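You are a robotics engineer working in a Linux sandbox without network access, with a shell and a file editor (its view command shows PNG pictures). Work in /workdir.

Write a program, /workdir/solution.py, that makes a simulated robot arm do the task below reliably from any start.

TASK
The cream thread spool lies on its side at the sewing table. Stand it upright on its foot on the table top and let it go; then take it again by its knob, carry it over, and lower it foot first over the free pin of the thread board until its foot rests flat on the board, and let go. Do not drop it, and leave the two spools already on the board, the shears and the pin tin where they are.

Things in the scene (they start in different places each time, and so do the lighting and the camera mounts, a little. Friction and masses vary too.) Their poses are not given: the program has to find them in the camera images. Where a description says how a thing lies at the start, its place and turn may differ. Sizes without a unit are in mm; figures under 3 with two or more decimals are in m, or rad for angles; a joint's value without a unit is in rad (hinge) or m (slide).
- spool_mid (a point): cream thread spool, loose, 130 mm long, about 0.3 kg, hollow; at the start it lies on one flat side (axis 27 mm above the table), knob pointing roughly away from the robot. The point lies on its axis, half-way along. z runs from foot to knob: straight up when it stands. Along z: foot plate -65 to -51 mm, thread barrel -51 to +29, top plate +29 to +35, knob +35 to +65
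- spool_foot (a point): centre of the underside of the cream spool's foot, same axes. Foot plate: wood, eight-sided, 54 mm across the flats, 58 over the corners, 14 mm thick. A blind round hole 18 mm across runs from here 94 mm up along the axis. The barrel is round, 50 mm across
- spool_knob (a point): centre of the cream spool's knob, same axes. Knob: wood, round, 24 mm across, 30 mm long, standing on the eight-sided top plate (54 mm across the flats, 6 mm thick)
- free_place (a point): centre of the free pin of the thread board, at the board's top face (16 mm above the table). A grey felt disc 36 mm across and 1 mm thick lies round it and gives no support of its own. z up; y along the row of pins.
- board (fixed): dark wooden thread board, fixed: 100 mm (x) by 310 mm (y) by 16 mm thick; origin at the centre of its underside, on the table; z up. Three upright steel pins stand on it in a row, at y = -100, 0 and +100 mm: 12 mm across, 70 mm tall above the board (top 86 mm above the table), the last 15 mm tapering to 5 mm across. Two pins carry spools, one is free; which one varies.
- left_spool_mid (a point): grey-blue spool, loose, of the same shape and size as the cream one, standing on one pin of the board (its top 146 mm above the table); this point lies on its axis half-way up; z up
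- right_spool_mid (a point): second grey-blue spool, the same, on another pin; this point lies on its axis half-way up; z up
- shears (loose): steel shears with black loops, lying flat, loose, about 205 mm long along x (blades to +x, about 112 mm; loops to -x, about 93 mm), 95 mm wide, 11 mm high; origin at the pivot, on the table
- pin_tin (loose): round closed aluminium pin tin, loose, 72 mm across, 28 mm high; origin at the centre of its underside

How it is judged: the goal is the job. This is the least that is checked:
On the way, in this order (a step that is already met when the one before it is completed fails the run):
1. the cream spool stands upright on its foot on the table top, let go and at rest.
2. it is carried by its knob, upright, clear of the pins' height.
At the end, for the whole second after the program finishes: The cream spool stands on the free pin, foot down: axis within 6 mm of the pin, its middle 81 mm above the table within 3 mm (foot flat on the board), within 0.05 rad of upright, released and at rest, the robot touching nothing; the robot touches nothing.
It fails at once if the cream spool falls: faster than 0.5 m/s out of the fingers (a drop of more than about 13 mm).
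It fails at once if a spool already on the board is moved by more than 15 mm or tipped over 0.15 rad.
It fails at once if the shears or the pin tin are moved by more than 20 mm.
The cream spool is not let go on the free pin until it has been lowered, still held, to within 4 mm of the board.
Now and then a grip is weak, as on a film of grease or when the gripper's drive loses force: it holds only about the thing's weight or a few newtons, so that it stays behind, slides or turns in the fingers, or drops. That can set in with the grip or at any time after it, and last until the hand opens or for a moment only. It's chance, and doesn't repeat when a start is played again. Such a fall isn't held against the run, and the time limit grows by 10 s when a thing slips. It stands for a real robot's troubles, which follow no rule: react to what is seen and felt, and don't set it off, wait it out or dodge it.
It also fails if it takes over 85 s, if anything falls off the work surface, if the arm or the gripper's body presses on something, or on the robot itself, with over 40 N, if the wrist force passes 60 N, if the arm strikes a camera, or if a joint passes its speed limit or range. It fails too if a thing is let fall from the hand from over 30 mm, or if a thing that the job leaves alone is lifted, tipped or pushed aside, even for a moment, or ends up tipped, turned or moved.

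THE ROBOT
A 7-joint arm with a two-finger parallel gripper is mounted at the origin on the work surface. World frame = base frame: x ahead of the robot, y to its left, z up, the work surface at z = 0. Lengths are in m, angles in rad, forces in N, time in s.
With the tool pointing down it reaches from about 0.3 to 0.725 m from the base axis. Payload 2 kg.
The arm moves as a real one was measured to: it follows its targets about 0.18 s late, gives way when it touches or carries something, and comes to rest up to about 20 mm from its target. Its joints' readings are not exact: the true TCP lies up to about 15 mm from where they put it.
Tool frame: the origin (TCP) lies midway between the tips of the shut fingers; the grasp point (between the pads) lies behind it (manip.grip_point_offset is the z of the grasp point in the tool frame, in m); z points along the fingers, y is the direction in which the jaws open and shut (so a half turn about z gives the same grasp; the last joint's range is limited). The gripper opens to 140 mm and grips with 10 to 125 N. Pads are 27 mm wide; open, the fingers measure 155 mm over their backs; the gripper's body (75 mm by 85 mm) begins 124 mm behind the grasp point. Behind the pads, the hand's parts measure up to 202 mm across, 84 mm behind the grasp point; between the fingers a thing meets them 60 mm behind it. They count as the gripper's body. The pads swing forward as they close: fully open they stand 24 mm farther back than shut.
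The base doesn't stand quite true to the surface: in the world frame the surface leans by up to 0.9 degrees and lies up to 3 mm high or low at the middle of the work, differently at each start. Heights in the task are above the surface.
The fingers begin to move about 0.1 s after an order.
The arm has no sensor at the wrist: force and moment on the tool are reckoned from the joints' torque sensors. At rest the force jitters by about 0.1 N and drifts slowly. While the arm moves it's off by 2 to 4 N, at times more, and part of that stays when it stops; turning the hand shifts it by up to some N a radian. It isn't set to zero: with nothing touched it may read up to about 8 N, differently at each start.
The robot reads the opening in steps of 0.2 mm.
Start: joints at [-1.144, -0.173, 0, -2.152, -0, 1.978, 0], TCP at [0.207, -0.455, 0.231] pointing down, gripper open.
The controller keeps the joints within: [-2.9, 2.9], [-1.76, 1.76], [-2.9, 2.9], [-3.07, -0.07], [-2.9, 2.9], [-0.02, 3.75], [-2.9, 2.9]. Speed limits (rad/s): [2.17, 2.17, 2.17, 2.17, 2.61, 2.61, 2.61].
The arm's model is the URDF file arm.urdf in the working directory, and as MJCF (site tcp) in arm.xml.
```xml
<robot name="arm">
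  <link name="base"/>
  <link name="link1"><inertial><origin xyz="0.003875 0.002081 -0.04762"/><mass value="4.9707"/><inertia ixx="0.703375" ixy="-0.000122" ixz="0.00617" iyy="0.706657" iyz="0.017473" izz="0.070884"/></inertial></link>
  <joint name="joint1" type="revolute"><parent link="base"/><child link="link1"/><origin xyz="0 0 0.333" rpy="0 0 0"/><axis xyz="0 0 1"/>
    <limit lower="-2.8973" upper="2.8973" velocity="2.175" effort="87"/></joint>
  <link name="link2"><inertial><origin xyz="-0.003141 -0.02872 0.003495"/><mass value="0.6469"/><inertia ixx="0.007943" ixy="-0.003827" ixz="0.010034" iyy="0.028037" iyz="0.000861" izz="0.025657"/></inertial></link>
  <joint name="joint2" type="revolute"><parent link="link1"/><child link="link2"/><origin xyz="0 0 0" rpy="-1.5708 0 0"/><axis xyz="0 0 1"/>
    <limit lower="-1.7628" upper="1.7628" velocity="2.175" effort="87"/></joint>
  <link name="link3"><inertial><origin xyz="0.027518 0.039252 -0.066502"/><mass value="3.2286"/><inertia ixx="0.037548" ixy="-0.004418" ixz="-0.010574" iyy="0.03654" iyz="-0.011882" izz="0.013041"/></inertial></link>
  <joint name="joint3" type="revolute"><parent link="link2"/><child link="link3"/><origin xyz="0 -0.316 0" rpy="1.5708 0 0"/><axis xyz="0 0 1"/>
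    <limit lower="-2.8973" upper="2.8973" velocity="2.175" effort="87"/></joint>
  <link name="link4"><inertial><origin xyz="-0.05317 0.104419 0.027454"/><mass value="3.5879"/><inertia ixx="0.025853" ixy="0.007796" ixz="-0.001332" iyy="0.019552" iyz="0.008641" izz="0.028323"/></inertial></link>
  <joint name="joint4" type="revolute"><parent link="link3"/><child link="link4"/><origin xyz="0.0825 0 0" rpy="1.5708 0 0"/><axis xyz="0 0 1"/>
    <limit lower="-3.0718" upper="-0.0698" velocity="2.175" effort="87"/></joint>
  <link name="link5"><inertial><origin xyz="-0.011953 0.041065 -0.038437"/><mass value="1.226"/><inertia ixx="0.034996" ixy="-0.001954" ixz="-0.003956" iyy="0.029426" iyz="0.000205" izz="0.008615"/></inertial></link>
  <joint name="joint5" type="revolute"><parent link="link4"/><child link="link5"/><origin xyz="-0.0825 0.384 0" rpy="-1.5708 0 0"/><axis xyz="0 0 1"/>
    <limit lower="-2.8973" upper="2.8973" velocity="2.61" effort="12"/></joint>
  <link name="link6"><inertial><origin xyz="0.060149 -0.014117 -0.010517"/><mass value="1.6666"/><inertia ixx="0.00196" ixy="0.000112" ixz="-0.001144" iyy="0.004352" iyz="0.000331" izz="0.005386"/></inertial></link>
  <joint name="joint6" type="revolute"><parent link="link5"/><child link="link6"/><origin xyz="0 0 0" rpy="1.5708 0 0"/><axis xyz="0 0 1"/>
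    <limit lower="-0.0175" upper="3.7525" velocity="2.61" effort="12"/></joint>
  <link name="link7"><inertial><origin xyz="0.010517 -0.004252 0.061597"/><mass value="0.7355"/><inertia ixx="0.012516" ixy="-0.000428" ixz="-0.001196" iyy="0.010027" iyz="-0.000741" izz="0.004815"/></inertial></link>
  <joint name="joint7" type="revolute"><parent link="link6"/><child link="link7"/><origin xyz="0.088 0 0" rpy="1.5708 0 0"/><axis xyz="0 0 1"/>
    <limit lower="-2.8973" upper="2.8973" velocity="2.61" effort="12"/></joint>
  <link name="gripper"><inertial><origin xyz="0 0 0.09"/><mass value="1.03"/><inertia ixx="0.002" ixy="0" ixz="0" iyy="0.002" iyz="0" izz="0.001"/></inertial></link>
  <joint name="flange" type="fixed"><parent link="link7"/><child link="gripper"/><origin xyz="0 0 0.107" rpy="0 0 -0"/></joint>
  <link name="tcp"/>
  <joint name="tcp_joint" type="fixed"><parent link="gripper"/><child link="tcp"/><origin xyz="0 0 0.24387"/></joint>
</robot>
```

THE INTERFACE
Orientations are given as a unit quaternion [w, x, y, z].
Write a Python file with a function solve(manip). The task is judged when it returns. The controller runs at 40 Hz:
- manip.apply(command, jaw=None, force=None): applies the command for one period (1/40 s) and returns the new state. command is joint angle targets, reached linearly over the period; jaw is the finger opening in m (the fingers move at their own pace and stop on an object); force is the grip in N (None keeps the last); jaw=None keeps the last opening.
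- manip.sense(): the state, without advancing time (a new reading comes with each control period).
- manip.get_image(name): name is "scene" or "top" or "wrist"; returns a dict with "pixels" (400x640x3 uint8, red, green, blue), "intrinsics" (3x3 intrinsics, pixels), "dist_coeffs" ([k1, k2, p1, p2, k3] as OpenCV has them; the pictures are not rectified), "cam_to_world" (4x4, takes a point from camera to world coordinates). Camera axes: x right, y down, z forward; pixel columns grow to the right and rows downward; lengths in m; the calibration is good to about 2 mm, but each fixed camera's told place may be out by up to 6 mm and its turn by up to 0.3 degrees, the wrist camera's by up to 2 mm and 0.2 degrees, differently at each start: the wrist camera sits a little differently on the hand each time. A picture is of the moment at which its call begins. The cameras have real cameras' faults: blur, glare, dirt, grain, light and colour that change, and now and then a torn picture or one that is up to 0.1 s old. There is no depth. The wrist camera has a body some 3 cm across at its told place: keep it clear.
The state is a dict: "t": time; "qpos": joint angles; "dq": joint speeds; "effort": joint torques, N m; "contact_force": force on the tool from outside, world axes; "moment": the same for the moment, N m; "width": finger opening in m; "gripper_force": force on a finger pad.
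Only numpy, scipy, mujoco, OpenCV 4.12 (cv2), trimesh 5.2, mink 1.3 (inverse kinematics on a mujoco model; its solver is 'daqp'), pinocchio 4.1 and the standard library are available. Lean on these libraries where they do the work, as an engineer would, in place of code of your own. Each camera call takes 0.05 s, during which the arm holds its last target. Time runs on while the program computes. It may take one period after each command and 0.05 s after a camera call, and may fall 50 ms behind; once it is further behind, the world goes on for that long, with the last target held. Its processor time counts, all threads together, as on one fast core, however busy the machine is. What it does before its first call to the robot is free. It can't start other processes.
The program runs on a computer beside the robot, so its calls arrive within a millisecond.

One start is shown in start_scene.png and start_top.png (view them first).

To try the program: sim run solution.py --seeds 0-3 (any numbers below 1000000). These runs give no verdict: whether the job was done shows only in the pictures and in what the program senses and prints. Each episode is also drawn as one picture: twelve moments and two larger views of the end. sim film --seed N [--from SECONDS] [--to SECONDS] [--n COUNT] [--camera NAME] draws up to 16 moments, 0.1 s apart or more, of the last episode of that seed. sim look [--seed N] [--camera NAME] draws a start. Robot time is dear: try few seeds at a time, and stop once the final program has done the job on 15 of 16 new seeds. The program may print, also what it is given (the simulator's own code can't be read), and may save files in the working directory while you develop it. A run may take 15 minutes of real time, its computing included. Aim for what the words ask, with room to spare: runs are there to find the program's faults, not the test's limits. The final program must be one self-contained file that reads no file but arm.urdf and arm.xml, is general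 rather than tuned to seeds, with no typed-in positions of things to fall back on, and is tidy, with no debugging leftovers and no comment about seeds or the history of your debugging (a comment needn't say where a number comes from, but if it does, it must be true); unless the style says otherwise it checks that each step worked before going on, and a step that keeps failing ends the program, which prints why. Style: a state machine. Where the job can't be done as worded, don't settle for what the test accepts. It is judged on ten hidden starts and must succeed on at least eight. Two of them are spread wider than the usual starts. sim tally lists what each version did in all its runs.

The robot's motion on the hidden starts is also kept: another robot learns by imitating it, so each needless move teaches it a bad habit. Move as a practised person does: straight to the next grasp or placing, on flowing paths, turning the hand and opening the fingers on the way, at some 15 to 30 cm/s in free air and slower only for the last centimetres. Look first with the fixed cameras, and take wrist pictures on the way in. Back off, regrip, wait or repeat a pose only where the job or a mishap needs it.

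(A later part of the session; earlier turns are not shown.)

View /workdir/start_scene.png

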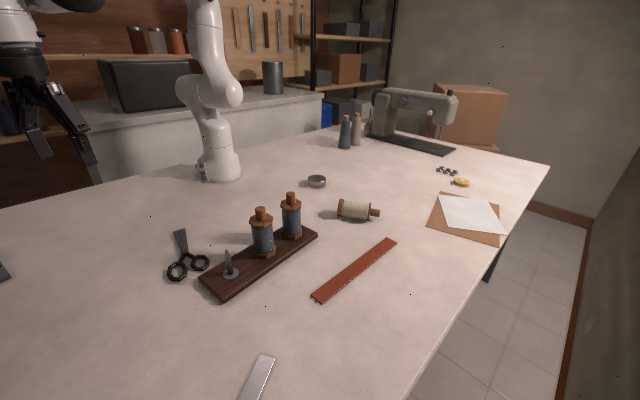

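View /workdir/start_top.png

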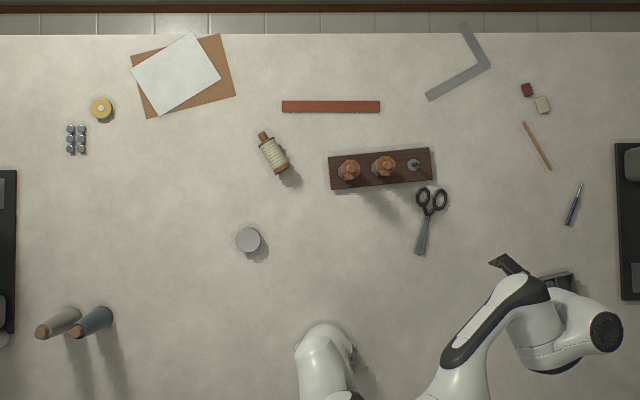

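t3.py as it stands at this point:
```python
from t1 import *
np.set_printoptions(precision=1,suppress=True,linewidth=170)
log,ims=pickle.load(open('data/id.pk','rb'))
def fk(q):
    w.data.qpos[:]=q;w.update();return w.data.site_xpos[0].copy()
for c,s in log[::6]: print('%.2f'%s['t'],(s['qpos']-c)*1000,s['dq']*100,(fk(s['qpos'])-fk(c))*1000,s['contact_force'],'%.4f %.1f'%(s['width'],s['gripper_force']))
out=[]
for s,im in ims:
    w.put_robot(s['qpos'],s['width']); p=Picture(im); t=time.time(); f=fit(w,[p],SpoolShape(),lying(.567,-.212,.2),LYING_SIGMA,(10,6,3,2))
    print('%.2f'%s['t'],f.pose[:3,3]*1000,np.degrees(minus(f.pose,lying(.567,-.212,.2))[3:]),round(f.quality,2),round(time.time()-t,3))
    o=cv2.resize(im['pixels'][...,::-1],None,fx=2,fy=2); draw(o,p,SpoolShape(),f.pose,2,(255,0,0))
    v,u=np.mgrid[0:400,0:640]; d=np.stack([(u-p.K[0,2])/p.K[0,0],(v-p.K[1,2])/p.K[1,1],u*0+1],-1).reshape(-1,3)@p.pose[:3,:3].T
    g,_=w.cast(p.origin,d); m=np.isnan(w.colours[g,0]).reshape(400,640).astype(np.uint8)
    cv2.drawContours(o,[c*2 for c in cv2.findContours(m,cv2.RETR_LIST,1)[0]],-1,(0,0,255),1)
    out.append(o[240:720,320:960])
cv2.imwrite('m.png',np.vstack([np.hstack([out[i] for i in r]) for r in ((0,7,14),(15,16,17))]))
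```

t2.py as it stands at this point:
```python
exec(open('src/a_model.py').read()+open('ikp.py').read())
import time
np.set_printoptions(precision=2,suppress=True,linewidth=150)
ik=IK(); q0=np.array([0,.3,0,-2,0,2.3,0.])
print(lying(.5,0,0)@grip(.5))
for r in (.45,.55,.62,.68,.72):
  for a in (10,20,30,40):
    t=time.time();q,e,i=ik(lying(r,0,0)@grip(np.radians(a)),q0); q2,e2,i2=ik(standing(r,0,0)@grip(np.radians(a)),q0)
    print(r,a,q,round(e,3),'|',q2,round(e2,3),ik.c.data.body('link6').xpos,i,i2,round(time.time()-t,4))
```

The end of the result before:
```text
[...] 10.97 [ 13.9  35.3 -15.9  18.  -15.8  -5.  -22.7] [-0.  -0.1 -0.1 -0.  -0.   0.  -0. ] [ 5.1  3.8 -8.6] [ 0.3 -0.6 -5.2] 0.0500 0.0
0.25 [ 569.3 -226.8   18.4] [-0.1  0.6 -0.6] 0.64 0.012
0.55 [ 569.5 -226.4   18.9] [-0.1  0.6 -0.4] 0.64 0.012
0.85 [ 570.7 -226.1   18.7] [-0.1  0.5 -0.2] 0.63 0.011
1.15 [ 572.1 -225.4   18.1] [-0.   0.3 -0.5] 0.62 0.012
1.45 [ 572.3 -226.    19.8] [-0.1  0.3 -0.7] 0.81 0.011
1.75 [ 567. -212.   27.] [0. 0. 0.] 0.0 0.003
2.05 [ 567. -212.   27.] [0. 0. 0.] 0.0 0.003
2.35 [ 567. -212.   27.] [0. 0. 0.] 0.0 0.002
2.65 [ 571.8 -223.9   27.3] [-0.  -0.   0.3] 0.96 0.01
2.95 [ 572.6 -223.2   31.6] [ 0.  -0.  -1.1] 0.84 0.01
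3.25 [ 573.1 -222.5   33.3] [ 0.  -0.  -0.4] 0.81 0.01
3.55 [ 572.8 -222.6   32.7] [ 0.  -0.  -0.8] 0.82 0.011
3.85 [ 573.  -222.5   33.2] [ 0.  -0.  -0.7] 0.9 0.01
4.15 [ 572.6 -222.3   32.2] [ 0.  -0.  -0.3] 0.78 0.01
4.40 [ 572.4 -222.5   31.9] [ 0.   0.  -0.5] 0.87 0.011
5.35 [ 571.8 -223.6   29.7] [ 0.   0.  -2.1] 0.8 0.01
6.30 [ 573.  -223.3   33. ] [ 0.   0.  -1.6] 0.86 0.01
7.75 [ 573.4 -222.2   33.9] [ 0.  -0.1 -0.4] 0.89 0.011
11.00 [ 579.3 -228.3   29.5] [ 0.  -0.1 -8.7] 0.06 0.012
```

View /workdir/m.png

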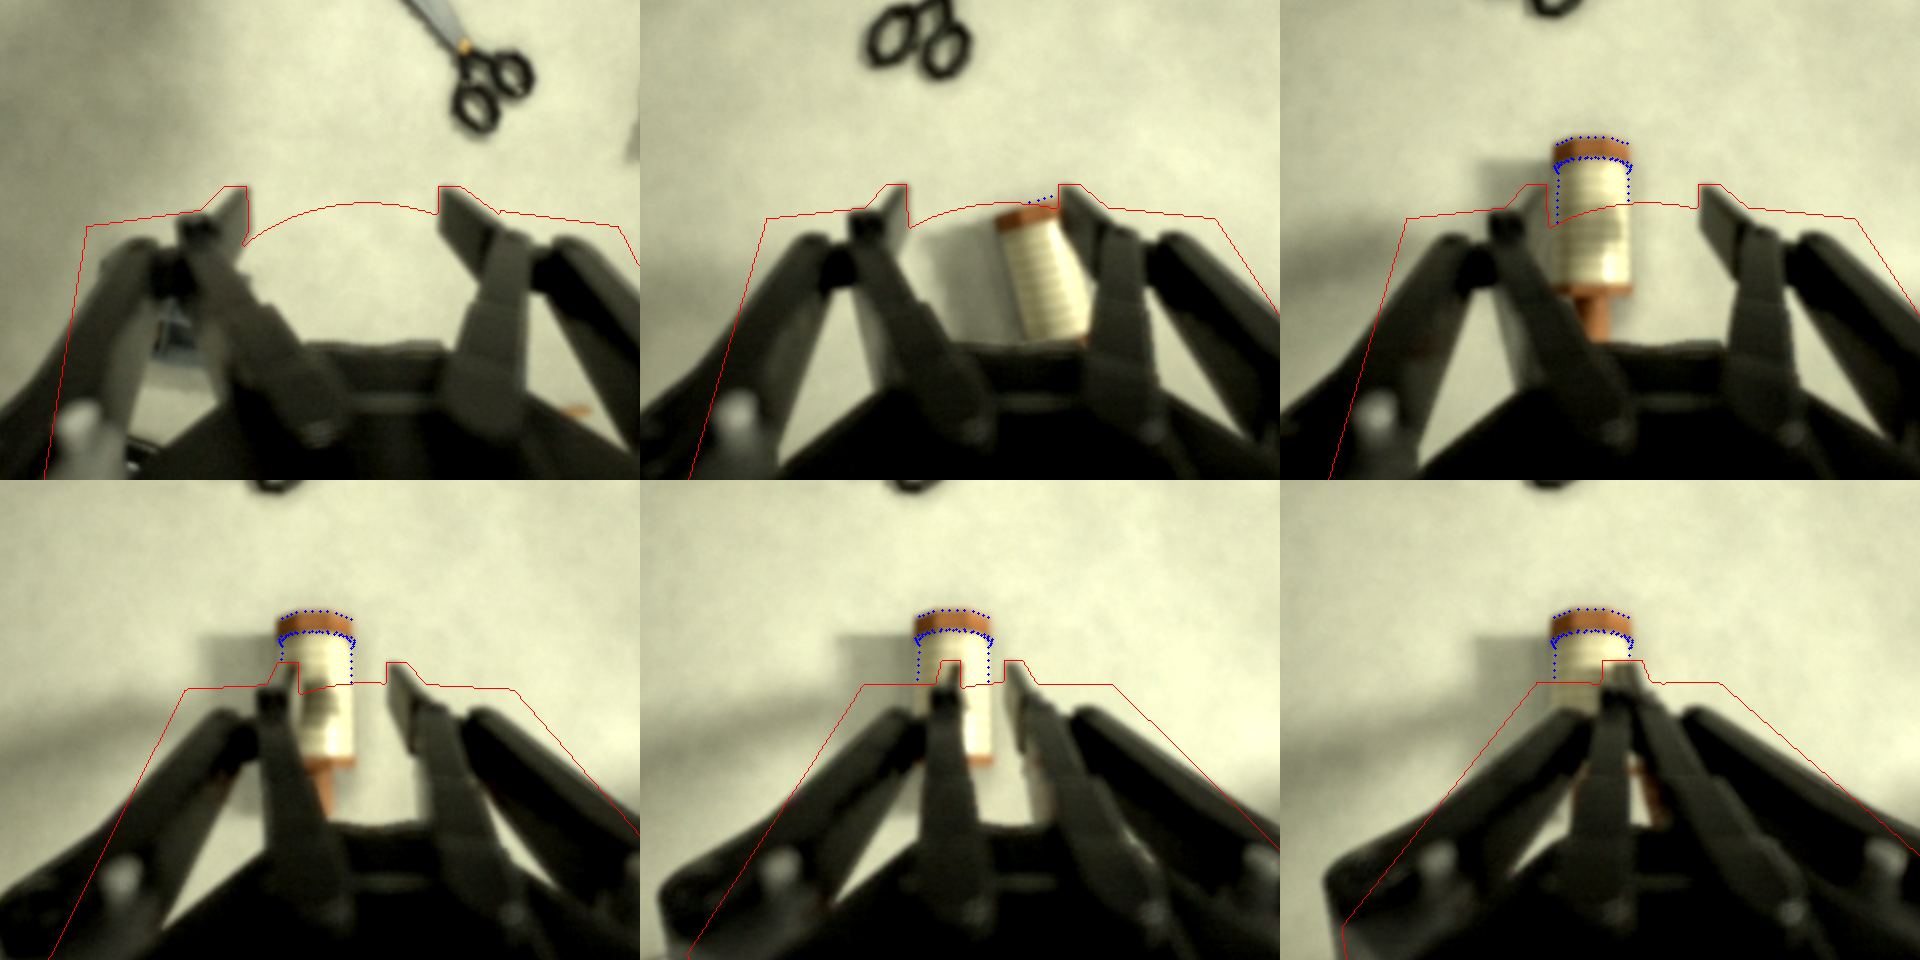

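```bash
cd /workdir; cat > plant.py <<'E'
import numpy as np,mujoco
class Plant:
    def __init__(s,p,q):
        s.m=mujoco.MjModel.from_xml_path('arm.xml'); s.m.opt.gravity[:]=0; s.m.opt.timestep=.0025; s.d=mujoco.MjData(s.m); s.d.qpos[:]=q
        s.kq=p[:7]; s.kx=np.repeat(p[7:9],3); s.dx=np.repeat(p[9:11],3); s.m.dof_damping[:]=p[11:18]; s.m.dof_frictionloss[:]=p[18:25]; s.delay=p[25]
        s.m.dof_solimp[:,:2]=.999; s.m.dof_solref[:,0]=.005
        s.ts=[0];s.cs=[np.array(q)];s.J=np.zeros((6,7)); mujoco.mj_forward(s.m,s.d)
    def to(s,t,c):
        s.ts.append(t);s.cs.append(c); ts=np.array(s.ts[-6:]);cs=np.array(s.cs[-6:])
        while s.d.time<t-1e-6:
            u=max(s.d.time-s.delay,ts[0]); i=min(np.searchsorted(ts,u,'right'),len(ts)-1); c=cs[i-1]+(cs[i]-cs[i-1])*(u-ts[i-1])/(ts[i]-ts[i-1])
            J=s.J; mujoco.mj_jacSite(s.m,s.d,J[:3],J[3:],0); e=c-s.d.qpos
            s.d.qfrc_applied[:]=s.kq*e+J.T@(s.kx*(J@e)-s.dx*(J@s.d.qvel)); mujoco.mj_step(s.m,s.d)
        return s.d.qpos.copy()
P0=np.array([40,30,50,25,35,25,10,400,15,37,2,4,6,5,5,3,2,1,1,1,1,1,.5,.5,.5,.01])
if __name__=='__main__':
    import pickle; from scipy.optimize import least_squares
    np.set_printoptions(precision=3,suppress=True)
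    log,_=pickle.load(open('data/id.pk','rb'))
    def res(x):
        pl=Plant(P0*np.exp(x),log[0][1]['qpos']); r=[]
        for c,s in log:
            if s['t']-pl.ts[-1]>.03: pl.to(s['t']-.025,pl.cs[-1])
            r.append((pl.to(s['t'],c)-s['qpos'])*(not 7.9<s['t']<9.6))
        return np.r_[np.ravel(r),x*.005]
    print(np.std(res(P0*0)))
    o=least_squares(lambda x:res(x-1),P0*0+1,diff_step=.01,max_nfev=15); print(P0*np.exp(o.x-1),np.std(o.fun)); np.save('plant.npy',P0*np.exp(o.x-1))
E
time python plant.py
cat > t2.py <<'E'
exec(open('src/a_model.py').read()+open('ikp.py').read())
np.set_printoptions(precision=2,suppress=True,linewidth=150)
ik=IK(); q0=np.array([0,.3,0,-2,0,2.3,0.]); ik.p.set_cost(np.array([0,0,.003,0,.001,0.002,0])); ik.p.set_target(q0)
for r in (.45,.55,.65):
  for a in (12,20,30,40):
   for y in (30,50,70,90):
    q=q0
    for u in np.linspace(0,1,8): q,e,i=ik(shifted(standing(r,0,np.radians(y)*u)@grip(np.radians(90+(a-90)*u)),0*Z),q)
    if e<.003: print(r,a,y,q,ik.c.data.body('link6').xpos)
E
python t2.py
```

```text
0.008215042807314454
[ 75.256  11.222 167.899  20.811  46.975  11.921  36.326 237.392 107.237
   9.721  12.243   8.353   3.123  19.252   4.213   2.482   0.058   4.44
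   2.398   0.127   1.792   0.651   2.82    0.863   2.909   0.073] 0.0020973028029336207
0.45 12 30 [ 0.72 -1.52 -2.11 -2.94  0.71  3.2  -2.8 ] [ 0.16 -0.13  0.21]
0.45 12 50 [ 1.04 -1.11 -2.06 -2.68  0.64  2.63 -2.57] [ 0.21 -0.21  0.2 ]
0.45 12 70 [-1.1   0.61  0.37 -2.3   1.02  1.83 -2.8 ] [ 0.32 -0.28  0.21]
0.45 12 90 [-0.78  0.74  0.15 -1.94  0.83  1.55 -2.72] [ 0.41 -0.31  0.21]
0.45 20 30 [ 0.79 -1.56 -1.94 -2.97  0.89  3.44 -2.8 ] [ 0.19 -0.12  0.25]
0.45 20 50 [ 1.06 -0.97 -1.93 -2.74  0.76  2.71 -2.54] [ 0.22 -0.19  0.24]
0.45 20 70 [-0.76  0.44  0.08 -2.36  1.13  1.82 -2.8 ] [ 0.32 -0.26  0.25]
0.45 20 90 [-0.71  0.61  0.11 -2.04  0.84  1.65 -2.71] [ 0.41 -0.29  0.25]
0.45 30 50 [-0.55  0.12 -0.02 -2.71  1.51  2.1  -2.78] [ 0.27 -0.17  0.3 ]
0.45 30 70 [-0.62  0.29  0.02 -2.44  1.13  1.96 -2.71] [ 0.33 -0.22  0.29]
0.45 30 90 [-0.61  0.46  0.07 -2.15  0.83  1.79 -2.66] [ 0.41 -0.25  0.29]
0.45 40 50 [-0.4  -0.01 -0.04 -2.74  1.47  2.3  -2.59] [ 0.28 -0.13  0.33]
0.45 40 70 [-0.49  0.15 -0.01 -2.51  1.09  2.11 -2.58] [ 0.33 -0.18  0.33]
0.45 40 90 [-0.51  0.32  0.03 -2.25  0.8   1.93 -2.59] [ 0.4  -0.21  0.33]
0.55 12 30 [ 0.54  0.68 -0.88 -2.7   2.38  1.41 -2.8 ] [ 0.26 -0.13  0.21]
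0.55 12 50 [ 0.33  0.82 -0.89 -2.4   1.96  1.26 -2.8 ] [ 0.33 -0.22  0.21]
0.55 12 70 [-0.73  0.7   0.14 -2.03  1.19  1.73 -2.71] [ 0.41 -0.28  0.21]
0.55 12 90 [-0.71  0.92  0.19 -1.61  0.88  1.52 -2.56] [ 0.5  -0.31  0.2 ]
0.55 20 30 [ 0.54  0.44 -0.89 -2.7   2.25  1.76 -2.8 ] [ 0.29 -0.12  0.25]
0.55 20 50 [-0.22  0.43 -0.31 -2.42  1.68  1.84 -2.8 ] [ 0.34 -0.2   0.25]
0.55 20 70 [-0.65  0.58  0.1  -2.1   1.19  1.83 -2.66] [ 0.41 -0.26  0.25]
0.55 20 90 [-0.65  0.79  0.15 -1.71  0.87  1.62 -2.55] [ 0.5  -0.29  0.24]
0.55 30 30 [-0.16  0.15 -0.14 -2.65  2.12  2.28 -2.8 ] [ 0.32 -0.1   0.3 ]
0.55 30 50 [-0.45  0.28  0.01 -2.45  1.58  2.15 -2.67] [ 0.36 -0.17  0.29]
0.55 30 70 [-0.54  0.45  0.06 -2.17  1.16  1.97 -2.57] [ 0.42 -0.22  0.29]
0.55 30 90 [-0.56  0.65  0.11 -1.82  0.84  1.75 -2.52] [ 0.5  -0.26  0.29]
0.55 40 30 [-0.16  0.09 -0.03 -2.6   2.02  2.55 -2.6 ] [ 0.35 -0.07  0.33]
0.55 40 50 [-0.32  0.19 -0.01 -2.46  1.49  2.34 -2.49] [ 0.37 -0.13  0.33]
0.55 40 70 [-0.43  0.34  0.03 -2.23  1.1   2.12 -2.45] [ 0.42 -0.18  0.33]
0.55 40 90 [-0.47  0.52  0.07 -1.92  0.8   1.89 -2.46] [ 0.49 -0.21  0.33]
0.65 12 30 [-1.68  1.66  0.96 -2.41 -0.83  3.48 -1.2 ] [ 0.32 -0.1   0.1 ]
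0.65 12 50 [-0.59  0.66  0.12 -2.11  1.66  1.91 -2.76] [ 0.42 -0.22  0.21]
0.65 12 70 [-0.66  0.87  0.17 -1.72  1.22  1.75 -2.55] [ 0.5  -0.28  0.2 ]
0.65 12 90 [-0.62  1.19  0.21 -1.11  0.91  1.44 -2.34] [ 0.59 -0.32  0.19]
0.65 20 30 [-1.56  1.41  1.01 -2.48 -0.55  3.56 -1.2 ] [ 0.33 -0.09  0.14]
0.65 20 50 [-0.49  0.56  0.07 -2.14  1.64  2.03 -2.67] [ 0.43 -0.2   0.25]
0.65 20 70 [-0.59  0.76  0.14 -1.78  1.2   1.85 -2.5 ] [ 0.5  -0.26  0.24]
0.65 20 90 [-0.58  1.05  0.18 -1.25  0.87  1.55 -2.35] [ 0.59 -0.3   0.23]
0.65 30 30 [-0.21  0.34 -0.02 -2.36  2.12  2.38 -2.69] [ 0.41 -0.09  0.29]
0.65 30 50 [-0.39  0.46  0.04 -2.16  1.57  2.2  -2.53] [ 0.45 -0.16  0.29]
0.65 30 70 [-0.5   0.64  0.09 -1.85  1.14  1.98 -2.42] [ 0.51 -0.22  0.28]
0.65 30 90 [-0.51  0.9   0.14 -1.39  0.82  1.68 -2.34] [ 0.59 -0.26  0.28]
0.65 40 30 [-0.12  0.3  -0.01 -2.3   1.95  2.61 -2.46] [ 0.44 -0.06  0.33]
0.65 40 50 [-0.28  0.39  0.01 -2.16  1.44  2.37 -2.34] [ 0.46 -0.13  0.32]
0.65 40 70 [-0.4   0.55  0.06 -1.9   1.05  2.11 -2.3 ] [ 0.51 -0.18  0.32]
0.65 40 90 [-0.43  0.77  0.1  -1.51  0.76  1.81 -2.29] [ 0.58 -0.22  0.32]

real	0m32.239s
user	0m35.420s
sys	0m0.080s
```

```bash
cd /workdir; cat > id2.py <<'E'
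import numpy as np,mujoco,pickle
np.set_printoptions(precision=2,suppress=True,linewidth=160)
log,_=pickle.load(open('data/id.pk','rb'))
m=mujoco.MjModel.from_xml_path('arm.xml');d=mujoco.MjData(m)
t=np.array([s['t'] for c,s in log]);C=np.array([c for c,s in log]);Q=np.array([s['qpos'] for c,s in log]);V=np.array([s['dq'] for c,s in log])
tc=[0];cc=[Q[0]]
for a,c in zip(t,C):
    if a-tc[-1]>.03: tc.append(a-.025);cc.append(cc[-1])
    tc.append(a);cc.append(c)
cc=np.array(cc);A=np.gradient(V,t,axis=0)
Kq=np.array([40,30,50,25,35,25,10.]);Dq=np.array([4,6,5,5,3,2,1.])
for delay in (0,.01,.02,.03,.045,.06):
    rows=[];y=[]
    for i in range(len(t)):
        if 7.9<t[i]<9.2: continue
        e=np.array([np.interp(t[i]-delay,tc,cc[:,j]) for j in range(7)])-Q[i]
        d.qpos[:]=Q[i];mujoco.mj_forward(m,d);J=np.zeros((6,7));mujoco.mj_jacSite(m,d,J[:3],J[3:],0);Ma=np.zeros(7);mujoco.mj_mulM(m,d,Ma,A[i])
        a,b=J[:3].T@J[:3],J[3:].T@J[3:]
        for j in range(7):
            if abs(V[i,j])>.015:
                rows.append(np.r_[(a@e)[j],(b@e)[j],-(a@V[i])[j],-(b@V[i])[j],-np.eye(7)[j]*np.sign(V[i,j]),-np.eye(7)[j]]);y.append(Ma[j]+Dq[j]*V[i,j]-Kq[j]*e[j])
    x=np.linalg.lstsq(np.array(rows),y)[0];print(delay,x,np.std(np.array(rows)@x-y))
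E
python id2.py
```

```text
0 [117.45   2.14  17.55   1.18   1.37   0.76   0.76   1.39   0.8    1.06   0.17  -0.41  -0.69   0.76   0.38  -0.01   0.08   0.06] 0.44786193443262695
0.01 [131.87   2.58  18.36   1.07   1.33   0.75   0.67   1.29   0.83   1.02   0.21  -0.45  -0.79   0.67   0.46  -0.02   0.08   0.04] 0.4078833102025936
0.02 [146.92   3.06  18.96   0.95   1.28   0.73   0.59   1.18   0.87   0.99   0.26  -0.51  -0.88   0.59   0.54  -0.03   0.09   0.02] 0.3708799923851317
0.03 [166.75   4.79  19.89   1.01   1.27   0.73   0.49   1.07   0.94   0.95   0.33  -0.56  -0.99   0.49   0.62  -0.05   0.1   -0.01] 0.3290369411118499
0.045 [202.     9.91  21.21   1.36   1.33   0.73   0.29   0.92   1.1    0.91   0.49  -0.65  -1.16   0.29   0.74  -0.07   0.1   -0.06] 0.25834374662897197
0.06 [238.53  16.59  22.01   1.73   1.42   0.74   0.07   0.75   1.3    0.88   0.68  -0.74  -1.31   0.07   0.86  -0.11   0.08  -0.12] 0.19772288881187997
```

```bash
cd /workdir; sed -i 's/for delay in .*/for delay in (.06,.07,.08,.09,.1,.12):/' id2.py; python id2.py
cat > id3.py <<'E'
from plant import *
import pickle; from scipy.optimize import least_squares
np.set_printoptions(precision=3,suppress=True,linewidth=150)
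log,_=pickle.load(open('data/id.pk','rb'))
def par(x):
    p=P0.copy(); p[25]=.06; p[7:11]*=np.exp(x[:4]); p[18:]*=np.exp(x[4:12]); p[:7]*=np.exp(x[19]); p[11:18]*=np.exp(x[20]); return p
def res(x):
    pl=Plant(par(x),log[0][1]['qpos'],x[12:19]); r=[]
    for c,s in log:
        if s['t']-pl.ts[-1]>.03: pl.to(s['t']-.025,pl.cs[-1])
        r.append((pl.to(s['t'],c)-s['qpos'])*(not 7.9<s['t']<9.6))
    return np.r_[np.ravel(r),x*.003]
o=least_squares(lambda x:res(x-3),np.zeros(21)+3,diff_step=.005,max_nfev=15); x=o.x-3; print(par(x),x[12:19],np.std(o.fun)); np.save('plant.npy',np.r_[par(x),x[12:19]])
E
sed -i 's/def __init__(s,p,q):/def __init__(s,p,q,b=0):\n        s.b=b/; s/=s.kq\*e+/=s.b+s.kq*e+/' plant.py; python id3.py
```

```text
0.06 [238.53  16.59  22.01   1.73   1.42   0.74   0.07   0.75   1.3    0.88   0.68  -0.74  -1.31   0.07   0.86  -0.11   0.08  -0.12] 0.19772288881187997
0.07 [253.24  18.82  21.42   1.64   1.42   0.72  -0.05   0.65   1.38   0.84   0.77  -0.78  -1.37  -0.05   0.92  -0.13   0.07  -0.16] 0.19295813161154335
0.08 [262.92  17.08  20.54   1.07   1.3    0.69  -0.12   0.55   1.4    0.8    0.79  -0.82  -1.44  -0.12   0.99  -0.16   0.05  -0.18] 0.22657966486385298
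0.09 [266.78  11.5   19.35   0.17   1.08   0.62  -0.14   0.47   1.35   0.73   0.74  -0.84  -1.49  -0.14   1.06  -0.19   0.05  -0.19] 0.2823791727010347
0.1 [252.05   2.34  16.86  -0.85   0.74   0.53  -0.09   0.38   1.19   0.64   0.6   -0.81  -1.48  -0.09   1.1   -0.21   0.02  -0.17] 0.34934394801516777
0.12 [234.74  -9.64  12.31  -1.95   0.26   0.38  -0.09   0.2    0.97   0.46   0.44  -0.75  -1.48  -0.09   1.18  -0.23  -0.04  -0.17] 0.45099393102552215
[ 87.533  65.65  109.417  54.708  76.592  54.708  21.883 369.63   39.032  21.51    4.208   7.312  10.968   9.14    9.14    5.484   3.656   1.828
   1.983   1.302   0.835   1.835   2.532   1.404   1.201   0.087] [ 1.474  1.914  0.898 -1.274  0.071  0.4    0.083] 0.001248088072838961
```

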